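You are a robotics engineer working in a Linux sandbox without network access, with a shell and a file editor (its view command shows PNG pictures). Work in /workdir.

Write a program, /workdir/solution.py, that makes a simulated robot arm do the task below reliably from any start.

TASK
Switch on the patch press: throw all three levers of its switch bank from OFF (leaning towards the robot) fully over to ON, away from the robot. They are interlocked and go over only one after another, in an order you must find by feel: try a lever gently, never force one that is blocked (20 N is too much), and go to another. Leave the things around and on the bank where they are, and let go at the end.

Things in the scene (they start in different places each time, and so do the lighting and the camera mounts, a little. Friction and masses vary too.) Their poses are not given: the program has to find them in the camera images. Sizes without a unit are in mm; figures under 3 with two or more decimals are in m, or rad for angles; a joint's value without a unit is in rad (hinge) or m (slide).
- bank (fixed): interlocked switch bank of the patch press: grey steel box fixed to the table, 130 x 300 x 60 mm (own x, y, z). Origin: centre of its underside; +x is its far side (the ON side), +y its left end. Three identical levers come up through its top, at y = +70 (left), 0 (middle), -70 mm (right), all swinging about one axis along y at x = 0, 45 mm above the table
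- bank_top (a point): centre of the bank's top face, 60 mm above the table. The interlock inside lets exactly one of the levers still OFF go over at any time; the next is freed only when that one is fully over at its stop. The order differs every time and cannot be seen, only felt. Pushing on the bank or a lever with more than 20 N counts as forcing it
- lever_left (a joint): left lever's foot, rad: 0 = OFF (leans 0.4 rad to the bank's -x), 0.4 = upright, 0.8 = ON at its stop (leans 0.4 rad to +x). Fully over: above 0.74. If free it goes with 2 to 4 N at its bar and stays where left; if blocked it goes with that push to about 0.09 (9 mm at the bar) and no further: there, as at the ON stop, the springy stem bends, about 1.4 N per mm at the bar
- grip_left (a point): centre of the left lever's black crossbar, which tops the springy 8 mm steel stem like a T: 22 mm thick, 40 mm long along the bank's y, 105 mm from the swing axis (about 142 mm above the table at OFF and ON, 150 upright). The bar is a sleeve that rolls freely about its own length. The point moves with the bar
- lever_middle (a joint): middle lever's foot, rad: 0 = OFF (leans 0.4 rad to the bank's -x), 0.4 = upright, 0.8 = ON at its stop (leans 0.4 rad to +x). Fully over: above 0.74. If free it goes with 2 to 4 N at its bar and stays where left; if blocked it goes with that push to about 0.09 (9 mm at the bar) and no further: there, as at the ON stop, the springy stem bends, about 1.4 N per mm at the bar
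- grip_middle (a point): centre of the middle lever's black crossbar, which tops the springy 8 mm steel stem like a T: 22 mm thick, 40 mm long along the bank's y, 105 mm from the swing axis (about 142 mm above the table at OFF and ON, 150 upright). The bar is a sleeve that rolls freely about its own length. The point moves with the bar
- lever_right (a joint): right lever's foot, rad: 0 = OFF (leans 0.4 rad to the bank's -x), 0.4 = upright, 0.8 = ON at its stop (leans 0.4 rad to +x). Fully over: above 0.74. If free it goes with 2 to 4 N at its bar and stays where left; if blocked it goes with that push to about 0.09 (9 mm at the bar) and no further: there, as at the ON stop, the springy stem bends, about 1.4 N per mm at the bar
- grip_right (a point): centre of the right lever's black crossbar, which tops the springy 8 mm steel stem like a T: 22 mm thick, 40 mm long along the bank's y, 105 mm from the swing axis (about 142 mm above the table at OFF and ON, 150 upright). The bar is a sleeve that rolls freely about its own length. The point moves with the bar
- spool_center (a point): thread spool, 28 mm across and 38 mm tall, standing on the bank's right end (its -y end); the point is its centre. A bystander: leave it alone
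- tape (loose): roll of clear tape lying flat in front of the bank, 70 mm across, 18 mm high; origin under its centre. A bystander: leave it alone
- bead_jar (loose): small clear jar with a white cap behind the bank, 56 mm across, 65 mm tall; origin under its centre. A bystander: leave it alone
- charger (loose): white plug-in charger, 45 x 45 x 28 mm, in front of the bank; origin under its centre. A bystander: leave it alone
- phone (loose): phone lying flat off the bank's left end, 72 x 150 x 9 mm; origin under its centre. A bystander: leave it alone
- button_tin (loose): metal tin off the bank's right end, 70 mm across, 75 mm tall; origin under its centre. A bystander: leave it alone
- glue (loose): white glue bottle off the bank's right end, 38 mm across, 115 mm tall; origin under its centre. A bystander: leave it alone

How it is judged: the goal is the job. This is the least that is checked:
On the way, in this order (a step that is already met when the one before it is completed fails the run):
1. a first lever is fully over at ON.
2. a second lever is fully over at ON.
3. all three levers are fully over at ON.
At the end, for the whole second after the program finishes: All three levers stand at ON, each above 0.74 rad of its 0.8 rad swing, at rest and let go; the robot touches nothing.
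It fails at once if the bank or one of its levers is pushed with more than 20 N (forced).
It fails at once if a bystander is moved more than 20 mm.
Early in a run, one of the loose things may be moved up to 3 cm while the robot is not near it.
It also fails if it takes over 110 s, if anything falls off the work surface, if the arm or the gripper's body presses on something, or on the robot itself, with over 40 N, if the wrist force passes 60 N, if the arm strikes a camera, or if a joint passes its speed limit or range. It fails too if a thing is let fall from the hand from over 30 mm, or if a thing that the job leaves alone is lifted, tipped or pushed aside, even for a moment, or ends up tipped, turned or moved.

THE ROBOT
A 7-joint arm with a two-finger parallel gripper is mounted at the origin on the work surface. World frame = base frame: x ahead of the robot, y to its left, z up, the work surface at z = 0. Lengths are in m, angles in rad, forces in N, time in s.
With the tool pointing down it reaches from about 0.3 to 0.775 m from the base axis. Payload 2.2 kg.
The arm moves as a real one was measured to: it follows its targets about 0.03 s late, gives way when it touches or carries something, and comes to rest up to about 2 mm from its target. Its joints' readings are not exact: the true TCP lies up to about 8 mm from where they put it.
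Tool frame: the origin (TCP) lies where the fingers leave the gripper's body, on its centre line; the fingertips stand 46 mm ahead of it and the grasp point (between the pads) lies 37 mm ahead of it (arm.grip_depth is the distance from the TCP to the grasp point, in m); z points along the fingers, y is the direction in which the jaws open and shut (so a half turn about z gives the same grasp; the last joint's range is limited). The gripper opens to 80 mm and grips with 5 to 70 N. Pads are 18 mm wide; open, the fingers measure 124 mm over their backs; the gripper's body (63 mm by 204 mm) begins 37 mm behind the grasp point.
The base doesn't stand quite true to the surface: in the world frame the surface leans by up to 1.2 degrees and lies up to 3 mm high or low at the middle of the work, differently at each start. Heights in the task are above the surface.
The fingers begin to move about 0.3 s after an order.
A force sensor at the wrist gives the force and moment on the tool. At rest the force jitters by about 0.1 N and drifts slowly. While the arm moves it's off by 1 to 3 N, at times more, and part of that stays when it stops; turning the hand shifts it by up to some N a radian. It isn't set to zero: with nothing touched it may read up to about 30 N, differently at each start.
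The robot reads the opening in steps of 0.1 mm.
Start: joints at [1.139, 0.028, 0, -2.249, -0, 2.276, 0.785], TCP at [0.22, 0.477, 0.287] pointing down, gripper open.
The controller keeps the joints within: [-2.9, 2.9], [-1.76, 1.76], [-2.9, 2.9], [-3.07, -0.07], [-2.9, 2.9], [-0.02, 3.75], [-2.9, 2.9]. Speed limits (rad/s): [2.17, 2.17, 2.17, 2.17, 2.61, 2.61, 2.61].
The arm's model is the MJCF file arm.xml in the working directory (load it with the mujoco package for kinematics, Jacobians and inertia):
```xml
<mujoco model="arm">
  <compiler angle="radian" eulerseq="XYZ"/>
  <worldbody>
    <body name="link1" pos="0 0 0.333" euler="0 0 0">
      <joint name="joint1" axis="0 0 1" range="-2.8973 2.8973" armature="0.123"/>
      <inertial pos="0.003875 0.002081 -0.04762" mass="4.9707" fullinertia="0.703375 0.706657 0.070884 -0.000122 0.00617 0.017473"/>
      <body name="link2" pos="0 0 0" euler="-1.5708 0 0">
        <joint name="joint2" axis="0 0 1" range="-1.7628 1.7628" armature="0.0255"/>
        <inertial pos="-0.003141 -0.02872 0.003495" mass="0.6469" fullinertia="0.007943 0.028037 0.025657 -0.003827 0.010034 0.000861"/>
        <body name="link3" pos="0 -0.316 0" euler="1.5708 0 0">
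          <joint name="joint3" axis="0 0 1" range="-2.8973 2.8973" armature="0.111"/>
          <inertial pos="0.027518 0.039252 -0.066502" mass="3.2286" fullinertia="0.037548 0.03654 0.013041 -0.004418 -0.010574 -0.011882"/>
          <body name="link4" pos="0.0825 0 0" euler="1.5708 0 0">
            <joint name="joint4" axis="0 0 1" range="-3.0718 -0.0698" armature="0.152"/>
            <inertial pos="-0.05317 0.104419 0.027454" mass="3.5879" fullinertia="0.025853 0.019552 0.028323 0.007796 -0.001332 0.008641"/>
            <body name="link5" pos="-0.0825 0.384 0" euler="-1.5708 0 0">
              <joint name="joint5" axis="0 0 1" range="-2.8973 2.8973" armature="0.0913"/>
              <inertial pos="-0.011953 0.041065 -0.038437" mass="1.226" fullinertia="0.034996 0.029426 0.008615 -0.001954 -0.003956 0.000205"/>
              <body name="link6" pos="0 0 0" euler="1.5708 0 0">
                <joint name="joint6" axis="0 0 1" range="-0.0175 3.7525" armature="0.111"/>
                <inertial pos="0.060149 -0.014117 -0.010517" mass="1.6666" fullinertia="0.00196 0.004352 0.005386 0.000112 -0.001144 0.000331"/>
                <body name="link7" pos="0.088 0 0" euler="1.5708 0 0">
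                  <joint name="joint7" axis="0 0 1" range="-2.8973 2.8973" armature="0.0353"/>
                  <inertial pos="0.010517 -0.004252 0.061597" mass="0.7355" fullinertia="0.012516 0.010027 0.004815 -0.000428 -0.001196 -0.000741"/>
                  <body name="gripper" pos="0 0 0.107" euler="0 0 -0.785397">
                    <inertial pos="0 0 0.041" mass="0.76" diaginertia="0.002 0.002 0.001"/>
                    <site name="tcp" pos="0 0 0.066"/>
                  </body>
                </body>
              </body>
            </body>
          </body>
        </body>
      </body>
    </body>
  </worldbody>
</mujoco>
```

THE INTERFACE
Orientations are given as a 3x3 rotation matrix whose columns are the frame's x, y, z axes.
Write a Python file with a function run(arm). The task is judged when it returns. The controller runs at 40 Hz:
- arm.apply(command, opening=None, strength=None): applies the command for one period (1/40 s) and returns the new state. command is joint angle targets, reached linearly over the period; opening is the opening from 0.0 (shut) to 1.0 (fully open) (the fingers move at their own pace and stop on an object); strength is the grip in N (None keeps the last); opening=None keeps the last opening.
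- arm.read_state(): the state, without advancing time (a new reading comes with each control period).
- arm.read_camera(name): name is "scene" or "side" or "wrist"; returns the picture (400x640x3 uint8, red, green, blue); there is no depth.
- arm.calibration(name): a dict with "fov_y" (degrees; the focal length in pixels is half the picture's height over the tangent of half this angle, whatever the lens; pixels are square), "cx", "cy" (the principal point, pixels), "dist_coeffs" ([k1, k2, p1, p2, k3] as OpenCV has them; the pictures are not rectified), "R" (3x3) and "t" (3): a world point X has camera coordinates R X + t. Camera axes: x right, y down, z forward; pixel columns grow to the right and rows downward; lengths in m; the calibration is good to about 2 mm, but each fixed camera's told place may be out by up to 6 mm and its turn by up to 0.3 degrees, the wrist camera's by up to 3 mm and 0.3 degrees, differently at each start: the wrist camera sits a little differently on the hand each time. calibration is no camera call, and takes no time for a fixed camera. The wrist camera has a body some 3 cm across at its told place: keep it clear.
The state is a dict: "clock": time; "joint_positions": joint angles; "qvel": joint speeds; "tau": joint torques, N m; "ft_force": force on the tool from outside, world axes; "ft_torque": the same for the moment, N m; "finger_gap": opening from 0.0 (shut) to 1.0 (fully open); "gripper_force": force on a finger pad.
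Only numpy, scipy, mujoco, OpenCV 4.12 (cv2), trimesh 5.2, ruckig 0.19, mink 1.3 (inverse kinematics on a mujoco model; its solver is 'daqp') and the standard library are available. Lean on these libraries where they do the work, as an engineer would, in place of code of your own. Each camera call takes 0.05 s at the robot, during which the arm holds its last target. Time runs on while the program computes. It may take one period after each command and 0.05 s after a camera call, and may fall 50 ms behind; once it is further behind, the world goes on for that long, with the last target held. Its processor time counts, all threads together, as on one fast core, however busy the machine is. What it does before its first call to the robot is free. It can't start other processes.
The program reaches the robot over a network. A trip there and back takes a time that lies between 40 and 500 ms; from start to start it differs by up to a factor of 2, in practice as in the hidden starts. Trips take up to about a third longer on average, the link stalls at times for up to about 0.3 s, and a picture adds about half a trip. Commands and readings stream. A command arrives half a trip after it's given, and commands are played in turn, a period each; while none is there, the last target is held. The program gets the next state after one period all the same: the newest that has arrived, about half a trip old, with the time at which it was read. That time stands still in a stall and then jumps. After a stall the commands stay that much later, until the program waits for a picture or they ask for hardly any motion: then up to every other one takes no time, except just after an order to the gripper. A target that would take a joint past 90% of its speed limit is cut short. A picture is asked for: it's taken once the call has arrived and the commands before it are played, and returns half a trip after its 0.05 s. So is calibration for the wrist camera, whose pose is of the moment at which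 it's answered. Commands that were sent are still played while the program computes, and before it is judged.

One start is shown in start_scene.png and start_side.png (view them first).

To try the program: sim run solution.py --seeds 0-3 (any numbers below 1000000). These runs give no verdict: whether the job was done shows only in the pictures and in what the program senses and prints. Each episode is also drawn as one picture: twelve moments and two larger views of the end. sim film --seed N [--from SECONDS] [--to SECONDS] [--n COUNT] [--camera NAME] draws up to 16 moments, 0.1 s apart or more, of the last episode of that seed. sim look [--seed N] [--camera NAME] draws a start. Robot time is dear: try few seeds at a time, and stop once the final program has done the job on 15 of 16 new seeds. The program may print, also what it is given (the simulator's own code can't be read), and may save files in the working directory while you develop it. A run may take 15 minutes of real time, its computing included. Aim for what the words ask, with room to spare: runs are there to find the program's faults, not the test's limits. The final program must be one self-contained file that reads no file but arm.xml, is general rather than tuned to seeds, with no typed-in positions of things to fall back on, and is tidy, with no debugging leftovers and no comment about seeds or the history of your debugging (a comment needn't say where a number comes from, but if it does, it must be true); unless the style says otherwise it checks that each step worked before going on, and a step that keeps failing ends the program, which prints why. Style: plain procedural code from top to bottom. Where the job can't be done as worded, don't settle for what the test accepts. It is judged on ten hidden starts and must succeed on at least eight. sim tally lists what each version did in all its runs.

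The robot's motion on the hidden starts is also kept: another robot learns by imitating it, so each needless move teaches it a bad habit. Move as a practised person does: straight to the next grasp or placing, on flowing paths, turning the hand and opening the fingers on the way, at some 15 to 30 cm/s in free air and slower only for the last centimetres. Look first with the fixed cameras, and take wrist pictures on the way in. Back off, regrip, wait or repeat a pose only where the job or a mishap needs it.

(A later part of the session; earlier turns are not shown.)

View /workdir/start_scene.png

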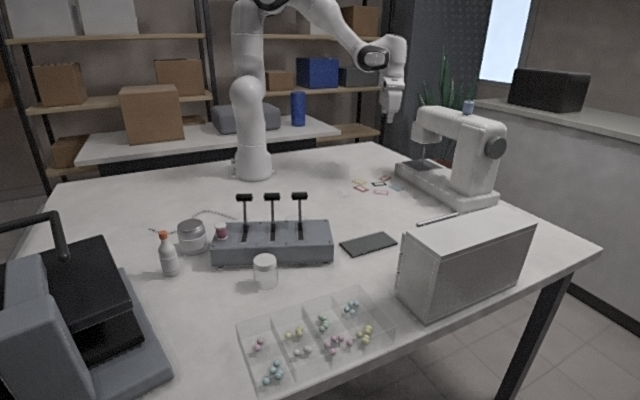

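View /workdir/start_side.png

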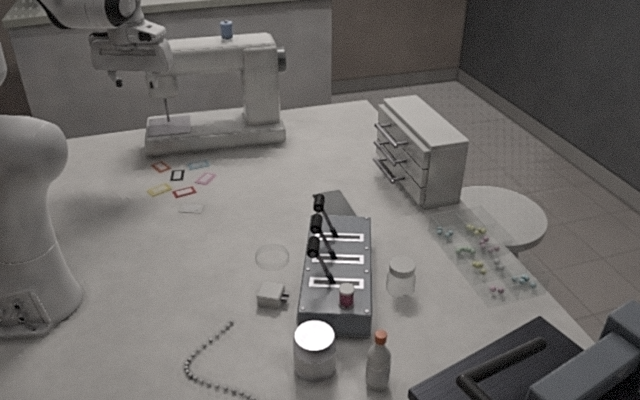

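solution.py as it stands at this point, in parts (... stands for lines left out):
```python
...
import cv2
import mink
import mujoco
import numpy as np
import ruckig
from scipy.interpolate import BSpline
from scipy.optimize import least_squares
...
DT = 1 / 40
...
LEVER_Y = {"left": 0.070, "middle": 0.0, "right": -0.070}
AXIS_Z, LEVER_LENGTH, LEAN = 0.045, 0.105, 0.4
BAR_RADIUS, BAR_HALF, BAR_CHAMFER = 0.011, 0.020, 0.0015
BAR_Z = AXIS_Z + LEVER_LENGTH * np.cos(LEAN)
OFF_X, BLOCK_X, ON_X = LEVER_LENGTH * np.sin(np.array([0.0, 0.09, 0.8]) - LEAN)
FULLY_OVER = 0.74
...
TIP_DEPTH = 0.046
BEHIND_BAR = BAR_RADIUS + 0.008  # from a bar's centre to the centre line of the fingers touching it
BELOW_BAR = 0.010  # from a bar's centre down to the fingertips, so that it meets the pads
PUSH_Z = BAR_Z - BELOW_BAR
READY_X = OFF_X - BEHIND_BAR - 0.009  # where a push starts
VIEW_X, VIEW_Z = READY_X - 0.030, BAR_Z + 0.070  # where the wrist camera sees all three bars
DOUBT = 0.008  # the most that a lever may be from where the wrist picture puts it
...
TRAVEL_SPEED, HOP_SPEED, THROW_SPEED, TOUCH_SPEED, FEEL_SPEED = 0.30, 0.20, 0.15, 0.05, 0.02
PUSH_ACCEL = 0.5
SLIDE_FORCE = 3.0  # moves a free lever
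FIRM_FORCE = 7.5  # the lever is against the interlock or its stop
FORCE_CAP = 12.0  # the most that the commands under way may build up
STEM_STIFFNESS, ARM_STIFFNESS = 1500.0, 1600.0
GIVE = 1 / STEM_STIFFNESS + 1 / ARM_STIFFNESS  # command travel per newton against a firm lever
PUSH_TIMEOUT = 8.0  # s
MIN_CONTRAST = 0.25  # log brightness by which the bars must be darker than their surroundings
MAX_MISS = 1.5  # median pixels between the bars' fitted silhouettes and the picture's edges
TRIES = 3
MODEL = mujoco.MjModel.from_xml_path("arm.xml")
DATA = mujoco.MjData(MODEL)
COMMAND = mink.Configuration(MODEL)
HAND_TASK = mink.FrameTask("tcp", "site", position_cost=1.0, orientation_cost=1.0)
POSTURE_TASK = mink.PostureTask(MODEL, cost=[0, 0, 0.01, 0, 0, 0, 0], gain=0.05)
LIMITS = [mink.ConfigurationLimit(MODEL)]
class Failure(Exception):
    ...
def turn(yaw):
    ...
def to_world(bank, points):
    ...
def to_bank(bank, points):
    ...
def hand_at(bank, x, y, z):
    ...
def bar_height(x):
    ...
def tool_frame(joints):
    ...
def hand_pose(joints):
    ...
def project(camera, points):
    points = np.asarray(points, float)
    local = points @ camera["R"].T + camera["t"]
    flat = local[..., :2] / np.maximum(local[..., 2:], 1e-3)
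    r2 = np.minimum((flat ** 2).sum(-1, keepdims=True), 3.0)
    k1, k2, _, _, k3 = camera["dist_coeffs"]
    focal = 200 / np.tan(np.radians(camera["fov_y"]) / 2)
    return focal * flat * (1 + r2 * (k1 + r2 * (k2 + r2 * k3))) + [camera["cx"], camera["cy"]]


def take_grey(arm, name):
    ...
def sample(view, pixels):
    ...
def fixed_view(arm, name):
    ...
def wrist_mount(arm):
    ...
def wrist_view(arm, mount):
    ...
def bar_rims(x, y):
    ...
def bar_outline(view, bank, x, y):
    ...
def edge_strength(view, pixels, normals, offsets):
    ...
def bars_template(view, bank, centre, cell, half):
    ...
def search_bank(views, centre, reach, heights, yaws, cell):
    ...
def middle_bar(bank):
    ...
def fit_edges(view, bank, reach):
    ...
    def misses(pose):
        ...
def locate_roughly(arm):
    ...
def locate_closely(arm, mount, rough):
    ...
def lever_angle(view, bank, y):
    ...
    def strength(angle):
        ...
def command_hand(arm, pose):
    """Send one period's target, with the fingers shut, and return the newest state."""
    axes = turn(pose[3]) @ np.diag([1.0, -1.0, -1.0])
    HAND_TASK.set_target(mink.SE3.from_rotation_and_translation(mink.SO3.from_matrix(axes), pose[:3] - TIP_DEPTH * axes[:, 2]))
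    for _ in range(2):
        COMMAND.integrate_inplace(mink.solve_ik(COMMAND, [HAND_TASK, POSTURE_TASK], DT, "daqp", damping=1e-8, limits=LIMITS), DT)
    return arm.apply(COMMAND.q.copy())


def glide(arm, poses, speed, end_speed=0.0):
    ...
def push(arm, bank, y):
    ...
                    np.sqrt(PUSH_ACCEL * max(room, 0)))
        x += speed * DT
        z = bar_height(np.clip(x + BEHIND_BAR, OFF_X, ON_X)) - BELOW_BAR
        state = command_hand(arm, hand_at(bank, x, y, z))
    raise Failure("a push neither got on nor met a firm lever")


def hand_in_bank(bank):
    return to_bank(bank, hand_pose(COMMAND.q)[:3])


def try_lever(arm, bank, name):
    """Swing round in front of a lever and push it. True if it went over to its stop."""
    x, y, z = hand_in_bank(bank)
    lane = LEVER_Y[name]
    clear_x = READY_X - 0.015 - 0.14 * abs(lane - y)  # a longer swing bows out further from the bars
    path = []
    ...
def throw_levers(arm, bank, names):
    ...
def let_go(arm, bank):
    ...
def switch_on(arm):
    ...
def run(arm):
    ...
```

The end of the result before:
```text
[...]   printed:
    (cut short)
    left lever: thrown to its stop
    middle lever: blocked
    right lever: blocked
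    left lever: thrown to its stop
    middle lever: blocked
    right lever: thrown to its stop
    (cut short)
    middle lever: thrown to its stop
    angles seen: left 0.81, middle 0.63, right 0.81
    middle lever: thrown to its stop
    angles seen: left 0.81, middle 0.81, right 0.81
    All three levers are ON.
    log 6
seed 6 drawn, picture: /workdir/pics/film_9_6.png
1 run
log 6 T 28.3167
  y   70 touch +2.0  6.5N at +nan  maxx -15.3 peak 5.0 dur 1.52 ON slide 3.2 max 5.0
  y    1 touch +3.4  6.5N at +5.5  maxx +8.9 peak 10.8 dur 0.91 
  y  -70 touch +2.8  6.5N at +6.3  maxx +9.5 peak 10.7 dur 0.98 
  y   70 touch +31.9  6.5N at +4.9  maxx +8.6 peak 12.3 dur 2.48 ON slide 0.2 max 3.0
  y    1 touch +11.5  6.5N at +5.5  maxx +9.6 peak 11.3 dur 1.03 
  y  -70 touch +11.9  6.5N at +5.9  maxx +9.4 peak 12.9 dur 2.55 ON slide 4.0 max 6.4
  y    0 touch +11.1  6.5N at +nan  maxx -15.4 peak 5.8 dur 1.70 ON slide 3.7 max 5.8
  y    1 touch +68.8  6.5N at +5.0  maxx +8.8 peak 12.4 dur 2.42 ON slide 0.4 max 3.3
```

```bash
cd /workdir; python - <<'E'
s=open('solution.py').read()
s=s.replace('''    HAND_TASK.set_target(mink.SE3.from_rotation_and_translation(mink.SO3.from_matrix(axes), pose[:3] - TIP_DEPTH * axes[:, 2]))
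    for _ in range(2):
        COMMAND.integrate_inplace(mink.solve_ik(COMMAND, [HAND_TASK, POSTURE_TASK], DT, "daqp", damping=1e-8, limits=LIMITS), DT)
''','''    tcp = pose[:3] - TIP_DEPTH * axes[:, 2]
    HAND_TASK.set_target(mink.SE3.from_rotation_and_translation(mink.SO3.from_matrix(axes), tcp))
    for _ in range(2):
        velocity = mink.solve_ik(COMMAND, [HAND_TASK, POSTURE_TASK], DT, "daqp", damping=1e-8, limits=LIMITS)
        COMMAND.integrate_inplace(velocity, DT)
''').replace("Send one period's target, with the fingers shut, and return","Send one period's hand pose and return")
s=s.replace("    points = np.asarray(points, float)\n","")
h='''def hand_in_bank(bank):
    return to_bank(bank, hand_pose(COMMAND.q)[:3])


'''
s=s.replace(h,"").replace("def push(",'# ---------------------------------------------------------------- the job\n\n'+h.replace("(bank):\n",'(bank):\n    """The commanded place of the fingertips, in the bank\'s frame."""\n')+"def push(")
open('solution.py','w').write(s)
E
cat solution.py; sim run solution.py --seeds 200-207
```

```text
"""Throw the three interlocked levers of the switch bank to ON, finding their order by feel.

The fixed cameras locate the bank roughly and one wrist picture on the way in locates it
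closely. The shut fingertips then push each crossbar along its arc.
A bank pose is [x, y, z, yaw]; a hand pose is [x, y, z, yaw] of the fingertips, pointing down.
"""
import cv2
import mink
import mujoco
import numpy as np
import ruckig
from scipy.interpolate import BSpline
from scipy.optimize import least_squares

cv2.setNumThreads(1)
DT = 1 / 40

# The bank, in its own frame.
LEVER_Y = {"left": 0.070, "middle": 0.0, "right": -0.070}
AXIS_Z, LEVER_LENGTH, LEAN = 0.045, 0.105, 0.4
BAR_RADIUS, BAR_HALF, BAR_CHAMFER = 0.011, 0.020, 0.0015
BAR_Z = AXIS_Z + LEVER_LENGTH * np.cos(LEAN)
OFF_X, BLOCK_X, ON_X = LEVER_LENGTH * np.sin(np.array([0.0, 0.09, 0.8]) - LEAN)
FULLY_OVER = 0.74

# The fingertips, in the bank's frame.
TIP_DEPTH = 0.046
BEHIND_BAR = BAR_RADIUS + 0.008  # from a bar's centre to the centre line of the fingers touching it
BELOW_BAR = 0.010  # from a bar's centre down to the fingertips, so that it meets the pads
PUSH_Z = BAR_Z - BELOW_BAR
READY_X = OFF_X - BEHIND_BAR - 0.009  # where a push starts
VIEW_X, VIEW_Z = READY_X - 0.030, BAR_Z + 0.070  # where the wrist camera sees all three bars
DOUBT = 0.008  # the most that a lever may be from where the wrist picture puts it

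# Speeds (m/s), forces (N) and stiffnesses (N/m).
TRAVEL_SPEED, HOP_SPEED, THROW_SPEED, TOUCH_SPEED, FEEL_SPEED = 0.30, 0.20, 0.15, 0.05, 0.02
PUSH_ACCEL = 0.5
SLIDE_FORCE = 3.0  # moves a free lever
FIRM_FORCE = 7.5  # the lever is against the interlock or its stop
FORCE_CAP = 12.0  # the most that the commands under way may build up
STEM_STIFFNESS, ARM_STIFFNESS = 1500.0, 1600.0
GIVE = 1 / STEM_STIFFNESS + 1 / ARM_STIFFNESS  # command travel per newton against a firm lever
PUSH_TIMEOUT = 8.0  # s

MIN_CONTRAST = 0.25  # log brightness by which the bars must be darker than their surroundings
MAX_MISS = 1.5  # median pixels between the bars' fitted silhouettes and the picture's edges
TRIES = 3

MODEL = mujoco.MjModel.from_xml_path("arm.xml")
DATA = mujoco.MjData(MODEL)
COMMAND = mink.Configuration(MODEL)
HAND_TASK = mink.FrameTask("tcp", "site", position_cost=1.0, orientation_cost=1.0)
POSTURE_TASK = mink.PostureTask(MODEL, cost=[0, 0, 0.01, 0, 0, 0, 0], gain=0.05)
LIMITS = [mink.ConfigurationLimit(MODEL)]


class Failure(Exception):
    """A step that cannot be completed."""


# ---------------------------------------------------------------- geometry

def turn(yaw):
    c, s = np.cos(yaw), np.sin(yaw)
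    return np.array([[c, -s, 0], [s, c, 0], [0, 0, 1]])


def to_world(bank, points):
    return np.asarray(points) @ turn(bank[3]).T + bank[:3]


def to_bank(bank, points):
    return (np.asarray(points) - bank[:3]) @ turn(bank[3])


def hand_at(bank, x, y, z):
    return np.r_[to_world(bank, [x, y, z]), bank[3]]


def bar_height(x):
    return AXIS_Z + np.sqrt(LEVER_LENGTH ** 2 - x ** 2)


def tool_frame(joints):
    DATA.qpos[:] = joints
    mujoco.mj_kinematics(MODEL, DATA)
    return DATA.site("tcp").xpos.copy(), DATA.site("tcp").xmat.reshape(3, 3).copy()


def hand_pose(joints):
    tcp, axes = tool_frame(joints)
    return np.r_[tcp + TIP_DEPTH * axes[:, 2], np.arctan2(axes[1, 0], axes[0, 0])]


# ---------------------------------------------------------------- vision

def project(camera, points):
    local = points @ camera["R"].T + camera["t"]
    flat = local[..., :2] / np.maximum(local[..., 2:], 1e-3)
    r2 = np.minimum((flat ** 2).sum(-1, keepdims=True), 3.0)
    k1, k2, _, _, k3 = camera["dist_coeffs"]
    focal = 200 / np.tan(np.radians(camera["fov_y"]) / 2)
    return focal * flat * (1 + r2 * (k1 + r2 * (k2 + r2 * k3))) + [camera["cx"], camera["cy"]]


def take_grey(arm, name):
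    return cv2.cvtColor(arm.read_camera(name), cv2.COLOR_RGB2GRAY).astype(np.float32)


def sample(view, pixels):
    return cv2.remap(view["grey"], np.float32(pixels), None, cv2.INTER_LINEAR, borderMode=cv2.BORDER_REPLICATE)


def fixed_view(arm, name):
    return dict(arm.calibration(name), grey=take_grey(arm, name))


def wrist_mount(arm):
    """The wrist camera's calibration relative to the tool frame. The arm must be at rest."""
    camera = arm.calibration("wrist")
    tcp, axes = tool_frame(arm.read_state()["joint_positions"])
    return dict(camera, R=camera["R"] @ axes, t=camera["R"] @ tcp + camera["t"])


def wrist_view(arm, mount):
    grey = take_grey(arm, "wrist")
    tcp, axes = tool_frame(arm.read_state()["joint_positions"])
    rotation = mount["R"] @ axes.T
    return dict(mount, R=rotation, t=mount["t"] - rotation @ tcp, grey=grey)


def bar_rims(x, y):
    """Points round the chamfered ends of the crossbar at x, y, in the bank's frame."""
    a = np.linspace(0, 2 * np.pi, 24, endpoint=False)
    ring = np.c_[np.cos(a), np.zeros(24), np.sin(a)]
    rims = [(BAR_RADIUS - cut) * ring + [0, end * (BAR_HALF - BAR_CHAMFER + cut), 0]
            for end in (-1, 1) for cut in (0, BAR_CHAMFER)]
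    return np.vstack(rims) + [x, y, bar_height(x)]


def bar_outline(view, bank, x, y):
    """Evenly spread points of a bar's silhouette (bank's frame), their pixels and outward normals."""
    rims = bar_rims(x, y)
    pixels = project(view, to_world(bank, rims))
    hull = cv2.convexHull(np.float32(pixels), returnPoints=False)[:, 0]
    hull = np.r_[hull, hull[0]]
    length = np.r_[0, np.cumsum(np.linalg.norm(np.diff(pixels[hull], axis=0), axis=1))]
    along = np.linspace(0, length[-1], 60, endpoint=False)
    points = np.column_stack([np.interp(along, length, column) for column in rims[hull].T])
    pixels = project(view, to_world(bank, points))
    tangents = np.roll(pixels, -1, 0) - np.roll(pixels, 1, 0)
    normals = tangents[:, ::-1] * [1, -1] / np.linalg.norm(tangents, axis=1, keepdims=True)
    return points, pixels, normals


def edge_strength(view, pixels, normals, offsets):
    """How much brighter the picture gets outwards, at each offset along each normal."""
    spots = pixels[:, None] + offsets[:, None] * normals[:, None]
    return sample(view, spots + normals[:, None]) - sample(view, spots - normals[:, None])


def bars_template(view, bank, centre, cell, half):
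    """Dark-inside, bright-around filter for the three bars, as cast on the level plane through centre."""
    eye = -view["R"].T @ view["t"]
    inside = np.zeros((2 * half + 1, 2 * half + 1), np.uint8)
    for y in LEVER_Y.values():
        rays = to_world(bank, bar_rims(OFF_X, y)) - eye
        cast = eye + rays * (centre[2] - eye[2]) / rays[:, 2:]
        cv2.fillConvexPoly(inside, cv2.convexHull(np.int32(16 * ((cast - centre)[:, :2] / cell + half))), 1, shift=4)
    around = cv2.dilate(inside, np.ones((7, 7), np.uint8)) - inside
    return np.float32(around / around.sum() - inside / inside.sum())


def search_bank(views, centre, reach, heights, yaws, cell):
    """The bank pose, with the middle bar within reach of centre, whose bars stand out darkest."""
    half = int(0.13 / cell)
    count = int(reach / cell) + half
    steps = cell * np.arange(-count, count + 1)
    grid = np.stack(np.broadcast_arrays(steps, steps[:, None], 0.0), -1) + centre
    planes = [[np.log(10 + sample(view, project(view, grid + [0, 0, dz]))) for view in views] for dz in heights]
    best_contrast, best = -np.inf, None
    for yaw in yaws:
        bank = np.r_[centre - turn(yaw) @ [OFF_X, 0, BAR_Z], yaw]
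        templates = [bars_template(view, bank, centre, cell, half) for view in views]
        for dz, images in zip(heights, planes):
            scores = np.mean([cv2.matchTemplate(i, t, cv2.TM_CCORR) for i, t in zip(images, templates)], 0)
            _, contrast, _, (col, row) = cv2.minMaxLoc(scores)
            if contrast > best_contrast:
                best_contrast, best = contrast, bank + [steps[col + half], steps[row + half], dz, 0]
    return best, best_contrast


def middle_bar(bank):
    return to_world(bank, [OFF_X, 0, BAR_Z])


def fit_edges(view, bank, reach):
    """Adjust the bank pose so that the bars' silhouettes lie on the edges within reach pixels."""
    outlines = [bar_outline(view, bank, OFF_X, y) for y in LEVER_Y.values()]
    points, pixels, normals = map(np.vstack, zip(*outlines))
    offsets = np.arange(-reach, reach + 0.1, 0.25)
    edges = pixels + offsets[edge_strength(view, pixels, normals, offsets).argmax(1), None] * normals

    def misses(pose):
        return ((project(view, to_world(pose, points)) - edges) * normals).sum(1)

    fit = least_squares(misses, bank, loss="soft_l1", f_scale=0.5, x_scale=[1, 1, 1, 10], ftol=1e-4)
    return fit.x, np.median(np.abs(fit.fun))


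def locate_roughly(arm):
    """The bank pose from the fixed cameras: the scene camera searches the arm's reach, the side one adds depth."""
    for _ in range(TRIES):
        scene, side = fixed_view(arm, "scene"), fixed_view(arm, "side")
        bank, _ = search_bank([scene], np.array([0.53, 0, BAR_Z]), 0.24, [0.0], np.arange(-0.77, 0.78, 0.07), 0.004)
        bank, contrast = search_bank([scene, side], middle_bar(bank), 0.04, np.arange(-0.015, 0.016, 0.005),
                                     bank[3] + np.arange(-0.12, 0.13, 0.04), 0.004)
        if contrast > MIN_CONTRAST:
            return bank
    raise Failure("the fixed cameras do not show the three levers")


def locate_closely(arm, mount, rough):
    """The bank pose as the arm's own joint readings have it, from a wrist picture."""
    for _ in range(TRIES):
        view = wrist_view(arm, mount)
        bank, contrast = search_bank([view], middle_bar(rough), 0.035, np.arange(-0.024, 0.025, 0.006),
                                     rough[3] + np.arange(-0.15, 0.16, 0.03), 0.003)
        for reach in (8, 4, 4):
            bank, miss = fit_edges(view, bank, reach)
        if contrast > MIN_CONTRAST and miss < MAX_MISS:
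            return bank
    raise Failure("the wrist camera does not show the three levers at OFF")


def lever_angle(view, bank, y):
    """The angle of the lever in lane y: the one at which its bar's silhouette has the strongest edges."""
    def strength(angle):
        _, pixels, normals = bar_outline(view, bank, LEVER_LENGTH * np.sin(angle - LEAN), y)
        return edge_strength(view, pixels, normals, np.arange(-2.0, 2.1)).mean()

    return max(np.arange(-0.04, 0.9, 0.01), key=strength)


# ---------------------------------------------------------------- motion

def command_hand(arm, pose):
    """Send one period's hand pose and return the newest state."""
    axes = turn(pose[3]) @ np.diag([1.0, -1.0, -1.0])
    tcp = pose[:3] - TIP_DEPTH * axes[:, 2]
    HAND_TASK.set_target(mink.SE3.from_rotation_and_translation(mink.SO3.from_matrix(axes), tcp))
    for _ in range(2):
        velocity = mink.solve_ik(COMMAND, [HAND_TASK, POSTURE_TASK], DT, "daqp", damping=1e-8, limits=LIMITS)
        COMMAND.integrate_inplace(velocity, DT)
    return arm.apply(COMMAND.q.copy())


def glide(arm, poses, speed, end_speed=0.0):
    """Move along the smooth curve that starts at the hand, is drawn towards poses and ends at the last."""
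    control = np.vstack([hand_pose(COMMAND.q), poses])
    degree = min(len(control) - 1, 3)
    knots = np.r_[np.zeros(degree), np.linspace(0, 1, len(control) - degree + 1), np.ones(degree)]
    curve = BSpline(knots, control, degree)(np.linspace(0, 1, 200))
    length = np.r_[0, np.cumsum(np.linalg.norm(np.diff(curve[:, :3], axis=0), axis=1))]
    request, profile = ruckig.InputParameter(1), ruckig.Trajectory(1)
    request.target_position, request.target_velocity = [length[-1]], [end_speed]
    request.max_velocity, request.max_acceleration, request.max_jerk = [speed], [0.8], [5.0]
    ruckig.Ruckig(1).calculate(request, profile)
    for time in np.linspace(0, profile.duration, int(np.ceil(profile.duration / DT)) + 1)[1:]:
        along = profile.at_time(time)[0][0]
        command_hand(arm, np.array([np.interp(along, length, column) for column in curve.T]))


# ---------------------------------------------------------------- the job

def hand_in_bank(bank):
    """The commanded place of the fingertips, in the bank's frame."""
    return to_bank(bank, hand_pose(COMMAND.q)[:3])


def push(arm, bank, y):
    """Push the lever in lane y until it holds firm. True if that is at its ON stop.

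    The hand slows to a creep at the two places where the lever can hold firm. Readings come
    late, so there the command never leads the last reading by more than FORCE_CAP allows.
    """
    forward = turn(bank[3])[:, 0]
    touch_x, block_x, stop_x = np.array([OFF_X, BLOCK_X, ON_X]) - BEHIND_BAR
    x, speed, free = READY_X, TOUCH_SPEED, False
    state = arm.read_state()
    idle = [state["ft_force"] @ forward]
    for _ in range(int(PUSH_TIMEOUT / DT)):
        felt_x = to_bank(bank, hand_pose(state["joint_positions"])[:3])[0]
        reading = state["ft_force"] @ forward
        if felt_x < touch_x - DOUBT / 2:
            idle.append(reading)
        force = np.median(idle[-6:]) - reading
        # Less the stem's bend, the hand's progress is that of the lever's foot.
        foot_x = felt_x - max(force, SLIDE_FORCE) / STEM_STIFFNESS
        free = free or foot_x > block_x + DOUBT
        firm_x = stop_x if free else block_x
        near = foot_x > firm_x - DOUBT
        if force > (FIRM_FORCE if near else FORCE_CAP):
            return free and near
        if foot_x > stop_x + 2 * DOUBT:
            raise Failure("the fingers went past the ON stop without feeling the lever")

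        room = max(foot_x, firm_x - DOUBT / 2) + FORCE_CAP * GIVE - x
        creep_x = firm_x + SLIDE_FORCE * GIVE
        speed = min(speed + PUSH_ACCEL * DT,
                    THROW_SPEED if free else TOUCH_SPEED,
                    np.sqrt(FEEL_SPEED ** 2 + PUSH_ACCEL * max(creep_x - x, 0)),
                    np.sqrt(PUSH_ACCEL * max(room, 0)))
        x += speed * DT
        z = bar_height(np.clip(x + BEHIND_BAR, OFF_X, ON_X)) - BELOW_BAR
        state = command_hand(arm, hand_at(bank, x, y, z))
    raise Failure("a push neither got on nor met a firm lever")


def try_lever(arm, bank, name):
    """Swing round in front of a lever and push it. True if it went over to its stop."""
    x, y, z = hand_in_bank(bank)
    lane = LEVER_Y[name]
    clear_x = READY_X - 0.015 - 0.14 * abs(lane - y)  # a longer swing bows out further from the bars
    path = []
    if x > 0:
        path.append(hand_at(bank, READY_X + 0.02, y, z))
    if x > READY_X:
        path.append(hand_at(bank, clear_x, y, z))
    path += [hand_at(bank, clear_x, lane, PUSH_Z), hand_at(bank, READY_X, lane, PUSH_Z)]
    glide(arm, path, HOP_SPEED, TOUCH_SPEED)
    thrown = push(arm, bank, lane)
    print(f"{name} lever: {'thrown to its stop' if thrown else 'blocked'}")
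    return thrown


def throw_levers(arm, bank, names):
    """Throw the named levers, always trying the nearest first."""
    off, last_thrown, dead_ends = list(names), None, 0
    while off:
        y = hand_in_bank(bank)[1]
        for name in sorted(off, key=lambda lever: abs(LEVER_Y[lever] - y)):
            if try_lever(arm, bank, name):
                off.remove(name)
                last_thrown = name
                break
        else:
            dead_ends += 1
            if dead_ends == TRIES:
                raise Failure(f"none of the levers still OFF will go over: {', '.join(off)}")
            if last_thrown:  # it may be short of its stop, which keeps the next one locked
                try_lever(arm, bank, last_thrown)


def let_go(arm, bank):
    """Draw back from the lever and rise to where the wrist camera sees all three."""
    x, y, z = hand_in_bank(bank)
    glide(arm, [hand_at(bank, x - 0.035, y, z), hand_at(bank, x - 0.045, y / 2, VIEW_Z)], HOP_SPEED)


def switch_on(arm):
    COMMAND.update(arm.read_state()["joint_positions"])
    POSTURE_TASK.set_target_from_configuration(COMMAND)
    mount = wrist_mount(arm)
    bank = locate_roughly(arm)

    arm.apply(COMMAND.q.copy(), opening=0.0, strength=20)
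    glide(arm, [hand_at(bank, VIEW_X, LEVER_Y["left"] + 0.005, VIEW_Z)], TRAVEL_SPEED)
    bank = locate_closely(arm, mount, bank)
    if arm.read_state()["finger_gap"] > 0.05:
        raise Failure("the fingers did not shut")

    off = list(LEVER_Y)
    for _ in range(TRIES):
        throw_levers(arm, bank, off)
        let_go(arm, bank)
        view = wrist_view(arm, mount)
        angles = {name: lever_angle(view, bank, y) for name, y in LEVER_Y.items()}
        print("angles seen:", ", ".join(f"{name} {angle:.2f}" for name, angle in angles.items()))
        off = [name for name, angle in angles.items() if angle < FULLY_OVER]
        if not off:
            return
    raise Failure(f"not fully over: {', '.join(off)}")


def run(arm):
    try:
        switch_on(arm)
        print("All three levers are ON.")
    except Failure as failure:
        print(f"Stopped: {failure}.")
seed 200: ran (21.63 s, 0.14 s of it while the program computed)
  peaks (forces smoothed over 0.04 s; joint_speed as a share of its limit): {'wrist_N': 12.55, 'joint_speed': 0.37}
  printed:
    left lever: blocked
    middle lever: blocked
    right lever: thrown to its stop
    middle lever: thrown to its stop
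    left lever: thrown to its stop
    angles seen: left 0.80, middle 0.80, right 0.80
    All three levers are ON.
seed 201: ran (22.07 s, 0.14 s of it while the program computed)
  peaks (forces smoothed over 0.04 s; joint_speed as a share of its limit): {'wrist_N': 12.54, 'joint_speed': 0.4}
  printed:
    left lever: blocked
    middle lever: thrown to its stop
    right lever: blocked
    left lever: thrown to its stop
    right lever: thrown to its stop
    angles seen: left 0.81, middle 0.81, right 0.81
    All three levers are ON.
seed 202: ran (19.14 s, 0.07 s of it while the program computed)
  peaks (forces smoothed over 0.04 s; joint_speed as a share of its limit): {'wrist_N': 11.94, 'joint_speed': 0.36}
  printed:
    left lever: thrown to its stop
    middle lever: blocked
    right lever: thrown to its stop
    middle lever: thrown to its stop
    angles seen: left 0.81, middle 0.81, right 0.80
    All three levers are ON.
seed 203: ran (23.01 s, 0.12 s of it while the program computed)
  peaks (forces smoothed over 0.04 s; joint_speed as a share of its limit): {'wrist_N': 13.11, 'joint_speed': 0.38}
  printed:
    left lever: blocked
    middle lever: thrown to its stop
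    right lever: blocked
    left lever: thrown to its stop
    right lever: thrown to its stop
    angles seen: left 0.81, middle 0.81, right 0.81
    All three levers are ON.
seed 204: ran (21.71 s, 0.07 s of it while the program computed)
  peaks (forces smoothed over 0.04 s; joint_speed as a share of its limit): {'wrist_N': 12.81, 'joint_speed': 0.36}
  printed:
    left lever: blocked
    middle lever: blocked
    right lever: thrown to its stop
    middle lever: thrown to its stop
    left lever: thrown to its stop
    angles seen: left 0.80, middle 0.80, right 0.80
    All three levers are ON.
seed 205: ran (16.32 s, 0.12 s of it while the program computed)
  peaks (forces smoothed over 0.04 s; joint_speed as a share of its limit): {'wrist_N': 11.51, 'joint_speed': 0.44}
  printed:
    left lever: thrown to its stop
    middle lever: thrown to its stop
    right lever: thrown to its stop
    angles seen: left 0.81, middle 0.81, right 0.81
    All three levers are ON.
seed 206: ran (19.53 s, 0.06 s of it while the program computed)
  peaks (forces smoothed over 0.04 s; joint_speed as a share of its limit): {'wrist_N': 12.66, 'joint_speed': 0.39}
  printed:
    left lever: thrown to its stop
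    middle lever: blocked
    right lever: thrown to its stop
    middle lever: thrown to its stop
    angles seen: left 0.80, middle 0.81, right 0.80
    All three levers are ON.
seed 207: ran (19.87 s, 0.07 s of it while the program computed)
  peaks (forces smoothed over 0.04 s; joint_speed as a share of its limit): {'wrist_N': 11.81, 'joint_speed': 0.43}
  printed:
    left lever: blocked
    middle lever: blocked
    right lever: thrown to its stop
    middle lever: thrown to its stop
    left lever: thrown to its stop
    angles seen: left 0.81, middle 0.81, right 0.81
    All three levers are ON.
seed 200 drawn, picture: /workdir/pics/film_17_200.png
seed 201 drawn, picture: /workdir/pics/film_17_201.png
seed 202 drawn, picture: /workdir/pics/film_17_202.png
seed 203 drawn, picture: /workdir/pics/film_17_203.png
seed 204 drawn, picture: /workdir/pics/film_17_204.png
seed 205 drawn, picture: /workdir/pics/film_17_205.png
seed 206 drawn, picture: /workdir/pics/film_17_206.png
seed 207 drawn, picture: /workdir/pics/film_17_207.png
8 run
```

```bash
cd /workdir; sim run solution.py --seeds 208-215 | grep -v drawn; sim tally; python - <<'E'
import cv2,glob,numpy as np
o=[cv2.imread(glob.glob(f'pics/film_*_{s}.png')[0])[675:] for s in range(200,216)]
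o=[cv2.resize(x,None,fx=.55,fy=.55,interpolation=cv2.INTER_AREA) for x in o]+[0*cv2.resize(o[0],None,fx=.55,fy=.55)]*2
cv2.imwrite('a.png',np.vstack([np.hstack(o[i:i+3]) for i in range(0,18,3)]))
E
sim film --seed 205 --from 0.8 --to 8 --n 16 --camera side | tee f.txt; cp $(grep -o '/workdir.*png' f.txt) b.png
```

View /workdir/a.png

View /workdir/b.png

```text
seed 208: ran (19.45 s, 0.07 s of it while the program computed)
  peaks (forces smoothed over 0.04 s; joint_speed as a share of its limit): {'wrist_N': 12.82, 'joint_speed': 0.4}
  printed:
    left lever: thrown to its stop
    middle lever: blocked
    right lever: thrown to its stop
    middle lever: thrown to its stop
    angles seen: left 0.81, middle 0.81, right 0.81
    All three levers are ON.
seed 209: ran (23.91 s, 0.08 s of it while the program computed)
  peaks (forces smoothed over 0.04 s; joint_speed as a share of its limit): {'wrist_N': 12.39, 'joint_speed': 0.34}
  printed:
    left lever: blocked
    middle lever: blocked
    right lever: thrown to its stop
    middle lever: blocked
    left lever: thrown to its stop
    middle lever: thrown to its stop
    angles seen: left 0.82, middle 0.81, right 0.81
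    All three levers are ON.
seed 210: ran (23.0 s, 0.07 s of it while the program computed)
  peaks (forces smoothed over 0.04 s; joint_speed as a share of its limit): {'wrist_N': 12.44, 'joint_speed': 0.39}
  printed:
    left lever: blocked
    middle lever: blocked
    right lever: thrown to its stop
    middle lever: blocked
    left lever: thrown to its stop
    middle lever: thrown to its stop
    angles seen: left 0.81, middle 0.81, right 0.80
    All three levers are ON.
seed 211: ran (17.2 s, 0.07 s of it while the program computed)
  peaks (forces smoothed over 0.04 s; joint_speed as a share of its limit): {'wrist_N': 12.25, 'joint_speed': 0.48}
  printed:
    left lever: thrown to its stop
    middle lever: thrown to its stop
    right lever: thrown to its stop
    angles seen: left 0.81, middle 0.81, right 0.81
    All three levers are ON.
seed 212: ran (21.54 s, 0.12 s of it while the program computed)
  peaks (forces smoothed over 0.04 s; joint_speed as a share of its limit): {'wrist_N': 12.16, 'joint_speed': 0.36}
  printed:
    left lever: blocked
    middle lever: blocked
    right lever: thrown to its stop
    middle lever: thrown to its stop
    left lever: thrown to its stop
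    angles seen: left 0.80, middle 0.80, right 0.80
    All three levers are ON.
seed 213: ran (19.12 s, 0.13 s of it while the program computed)
  peaks (forces smoothed over 0.04 s; joint_speed as a share of its limit): {'wrist_N': 12.05, 'joint_speed': 0.38}
  printed:
    left lever: thrown to its stop
    middle lever: blocked
    right lever: thrown to its stop
    middle lever: thrown to its stop
    angles seen: left 0.81, middle 0.81, right 0.81
    All three levers are ON.
seed 214: ran (20.8 s, 0.12 s of it while the program computed)
  peaks (forces smoothed over 0.04 s; joint_speed as a share of its limit): {'wrist_N': 11.97, 'joint_speed': 0.37}
  printed:
    left lever: blocked
    middle lever: blocked
    right lever: thrown to its stop
    middle lever: thrown to its stop
    left lever: thrown to its stop
    angles seen: left 0.80, middle 0.80, right 0.80
    All three levers are ON.
seed 215: ran (19.07 s, 0.12 s of it while the program computed)
  peaks (forces smoothed over 0.04 s; joint_speed as a share of its limit): {'wrist_N': 12.7, 'joint_speed': 0.37}
  printed:
    left lever: thrown to its stop
    middle lever: blocked
    right lever: thrown to its stop
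    middle lever: thrown to its stop
    angles seen: left 0.81, middle 0.80, right 0.80
    All three levers are ON.
8 run
version 1, probe.py: 2 runs, on seeds 0-1; peak wrist force 0 N, highest fall 0 mm, largest shift of a thing to be left alone 0 mm
version 2, dev.py: 2 runs, on seeds 0-1; peak wrist force 7 N, highest fall 0 mm, largest shift of a thing to be left alone 0 mm
version 3, dev.py: 4 runs, on seeds 2-5; peak wrist force 14 N, highest fall 0 mm, largest shift of a thing to be left alone 0 mm
version 4, devf.py: 1 runs, on seeds 6; peak wrist force 12 N, highest fall 0 mm, largest shift of a thing to be left alone 0 mm
version 5, solution.py as it stands: 16 runs, on seeds 200-215; peak wrist force 13 N, highest fall 0 mm, largest shift of a thing to be left alone 0 mm
picture: /workdir/pics/part_0_205.png
```

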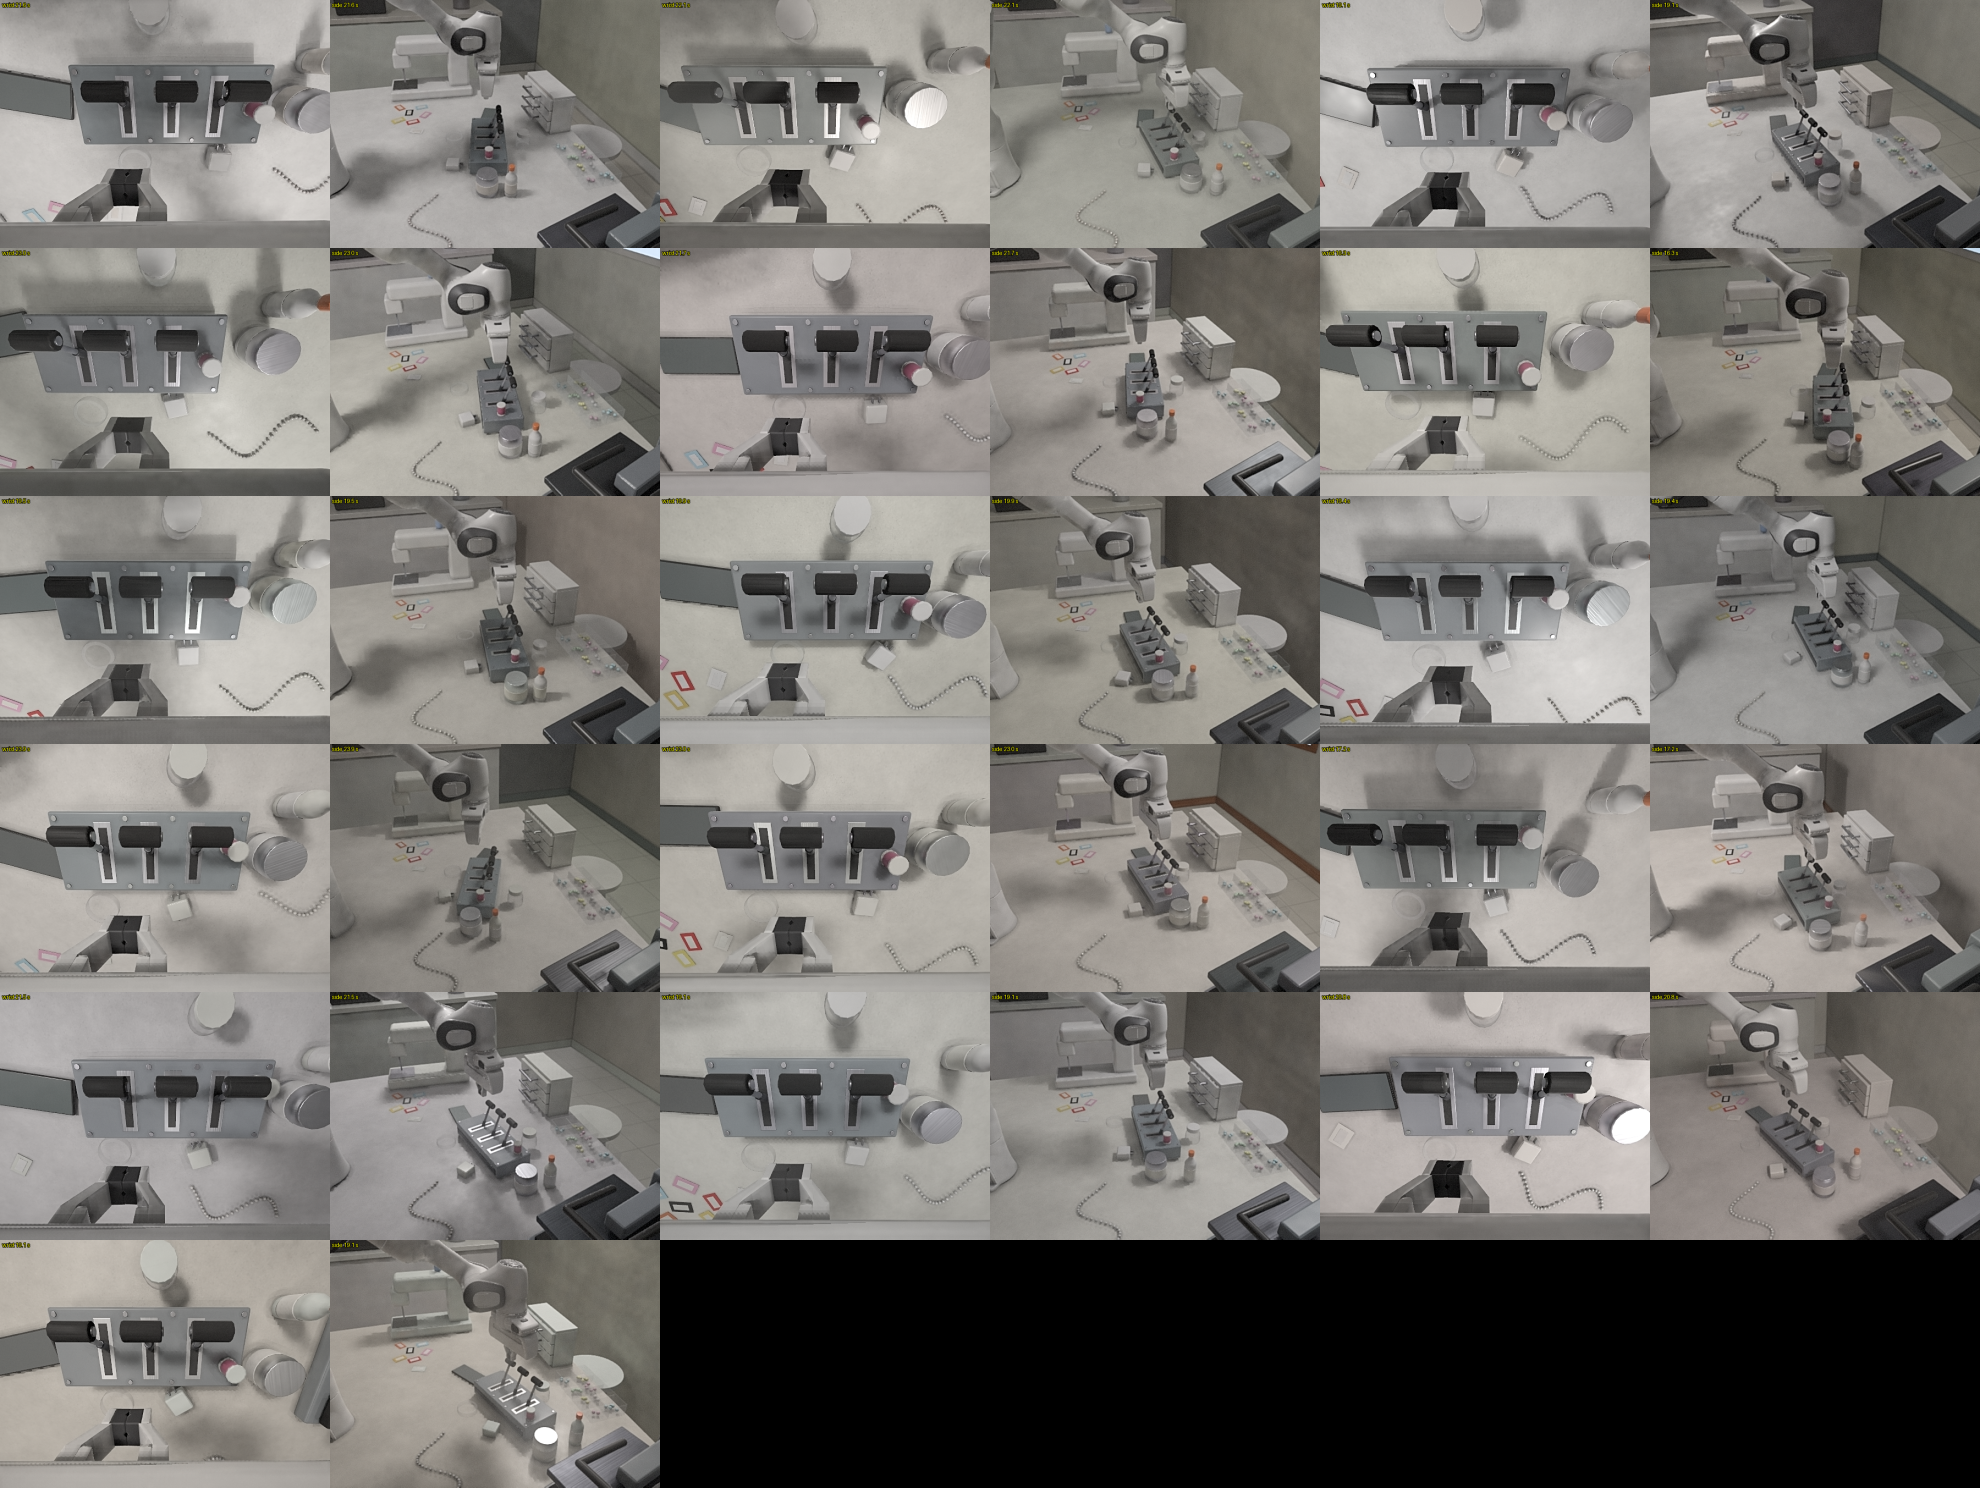

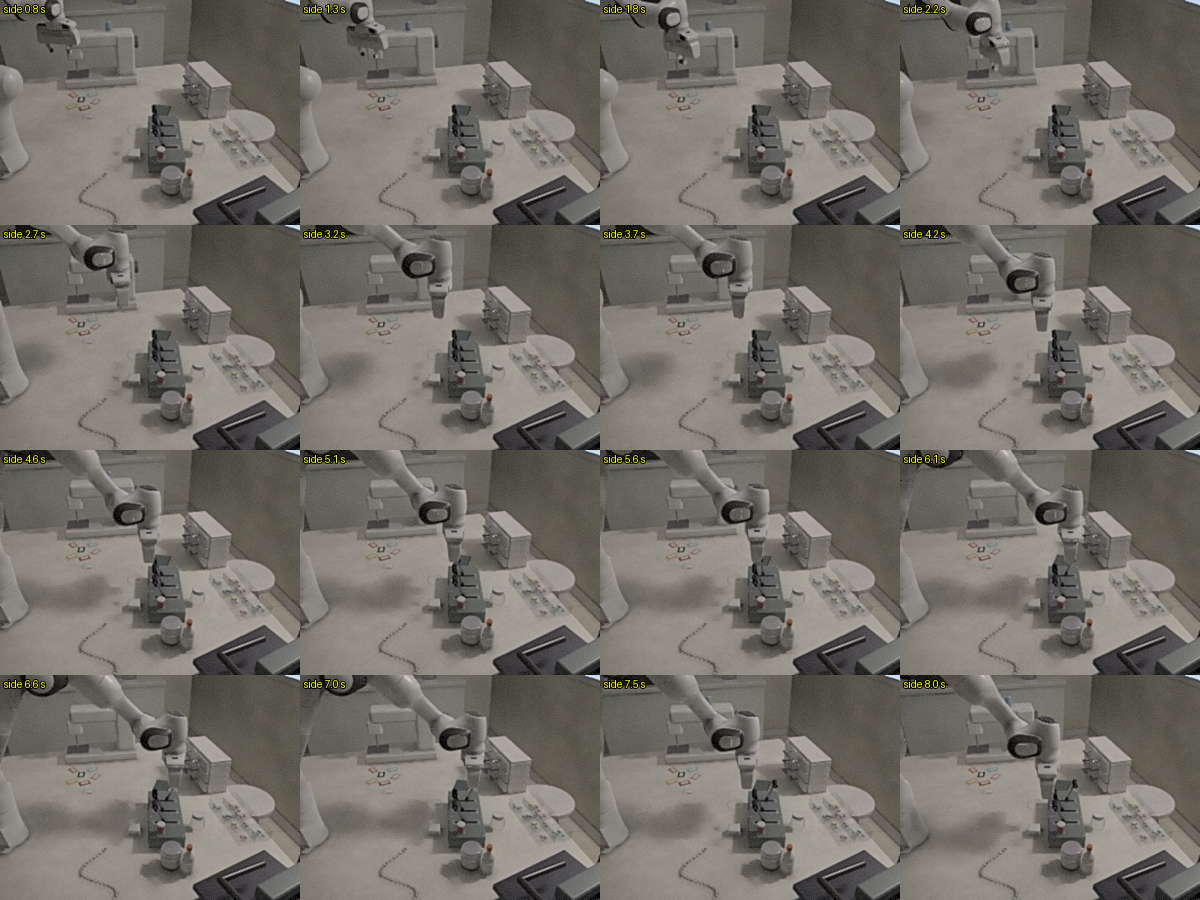

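```bash
cd /workdir; rm -rf data __pycache__ a.png b.png f.txt probe.py dev.py devf.py fault.py tail.py t[1-4].py tr.py an.py; ls
```

```text
arm.xml
pics
solution.py
start_scene.png
start_side.png
```

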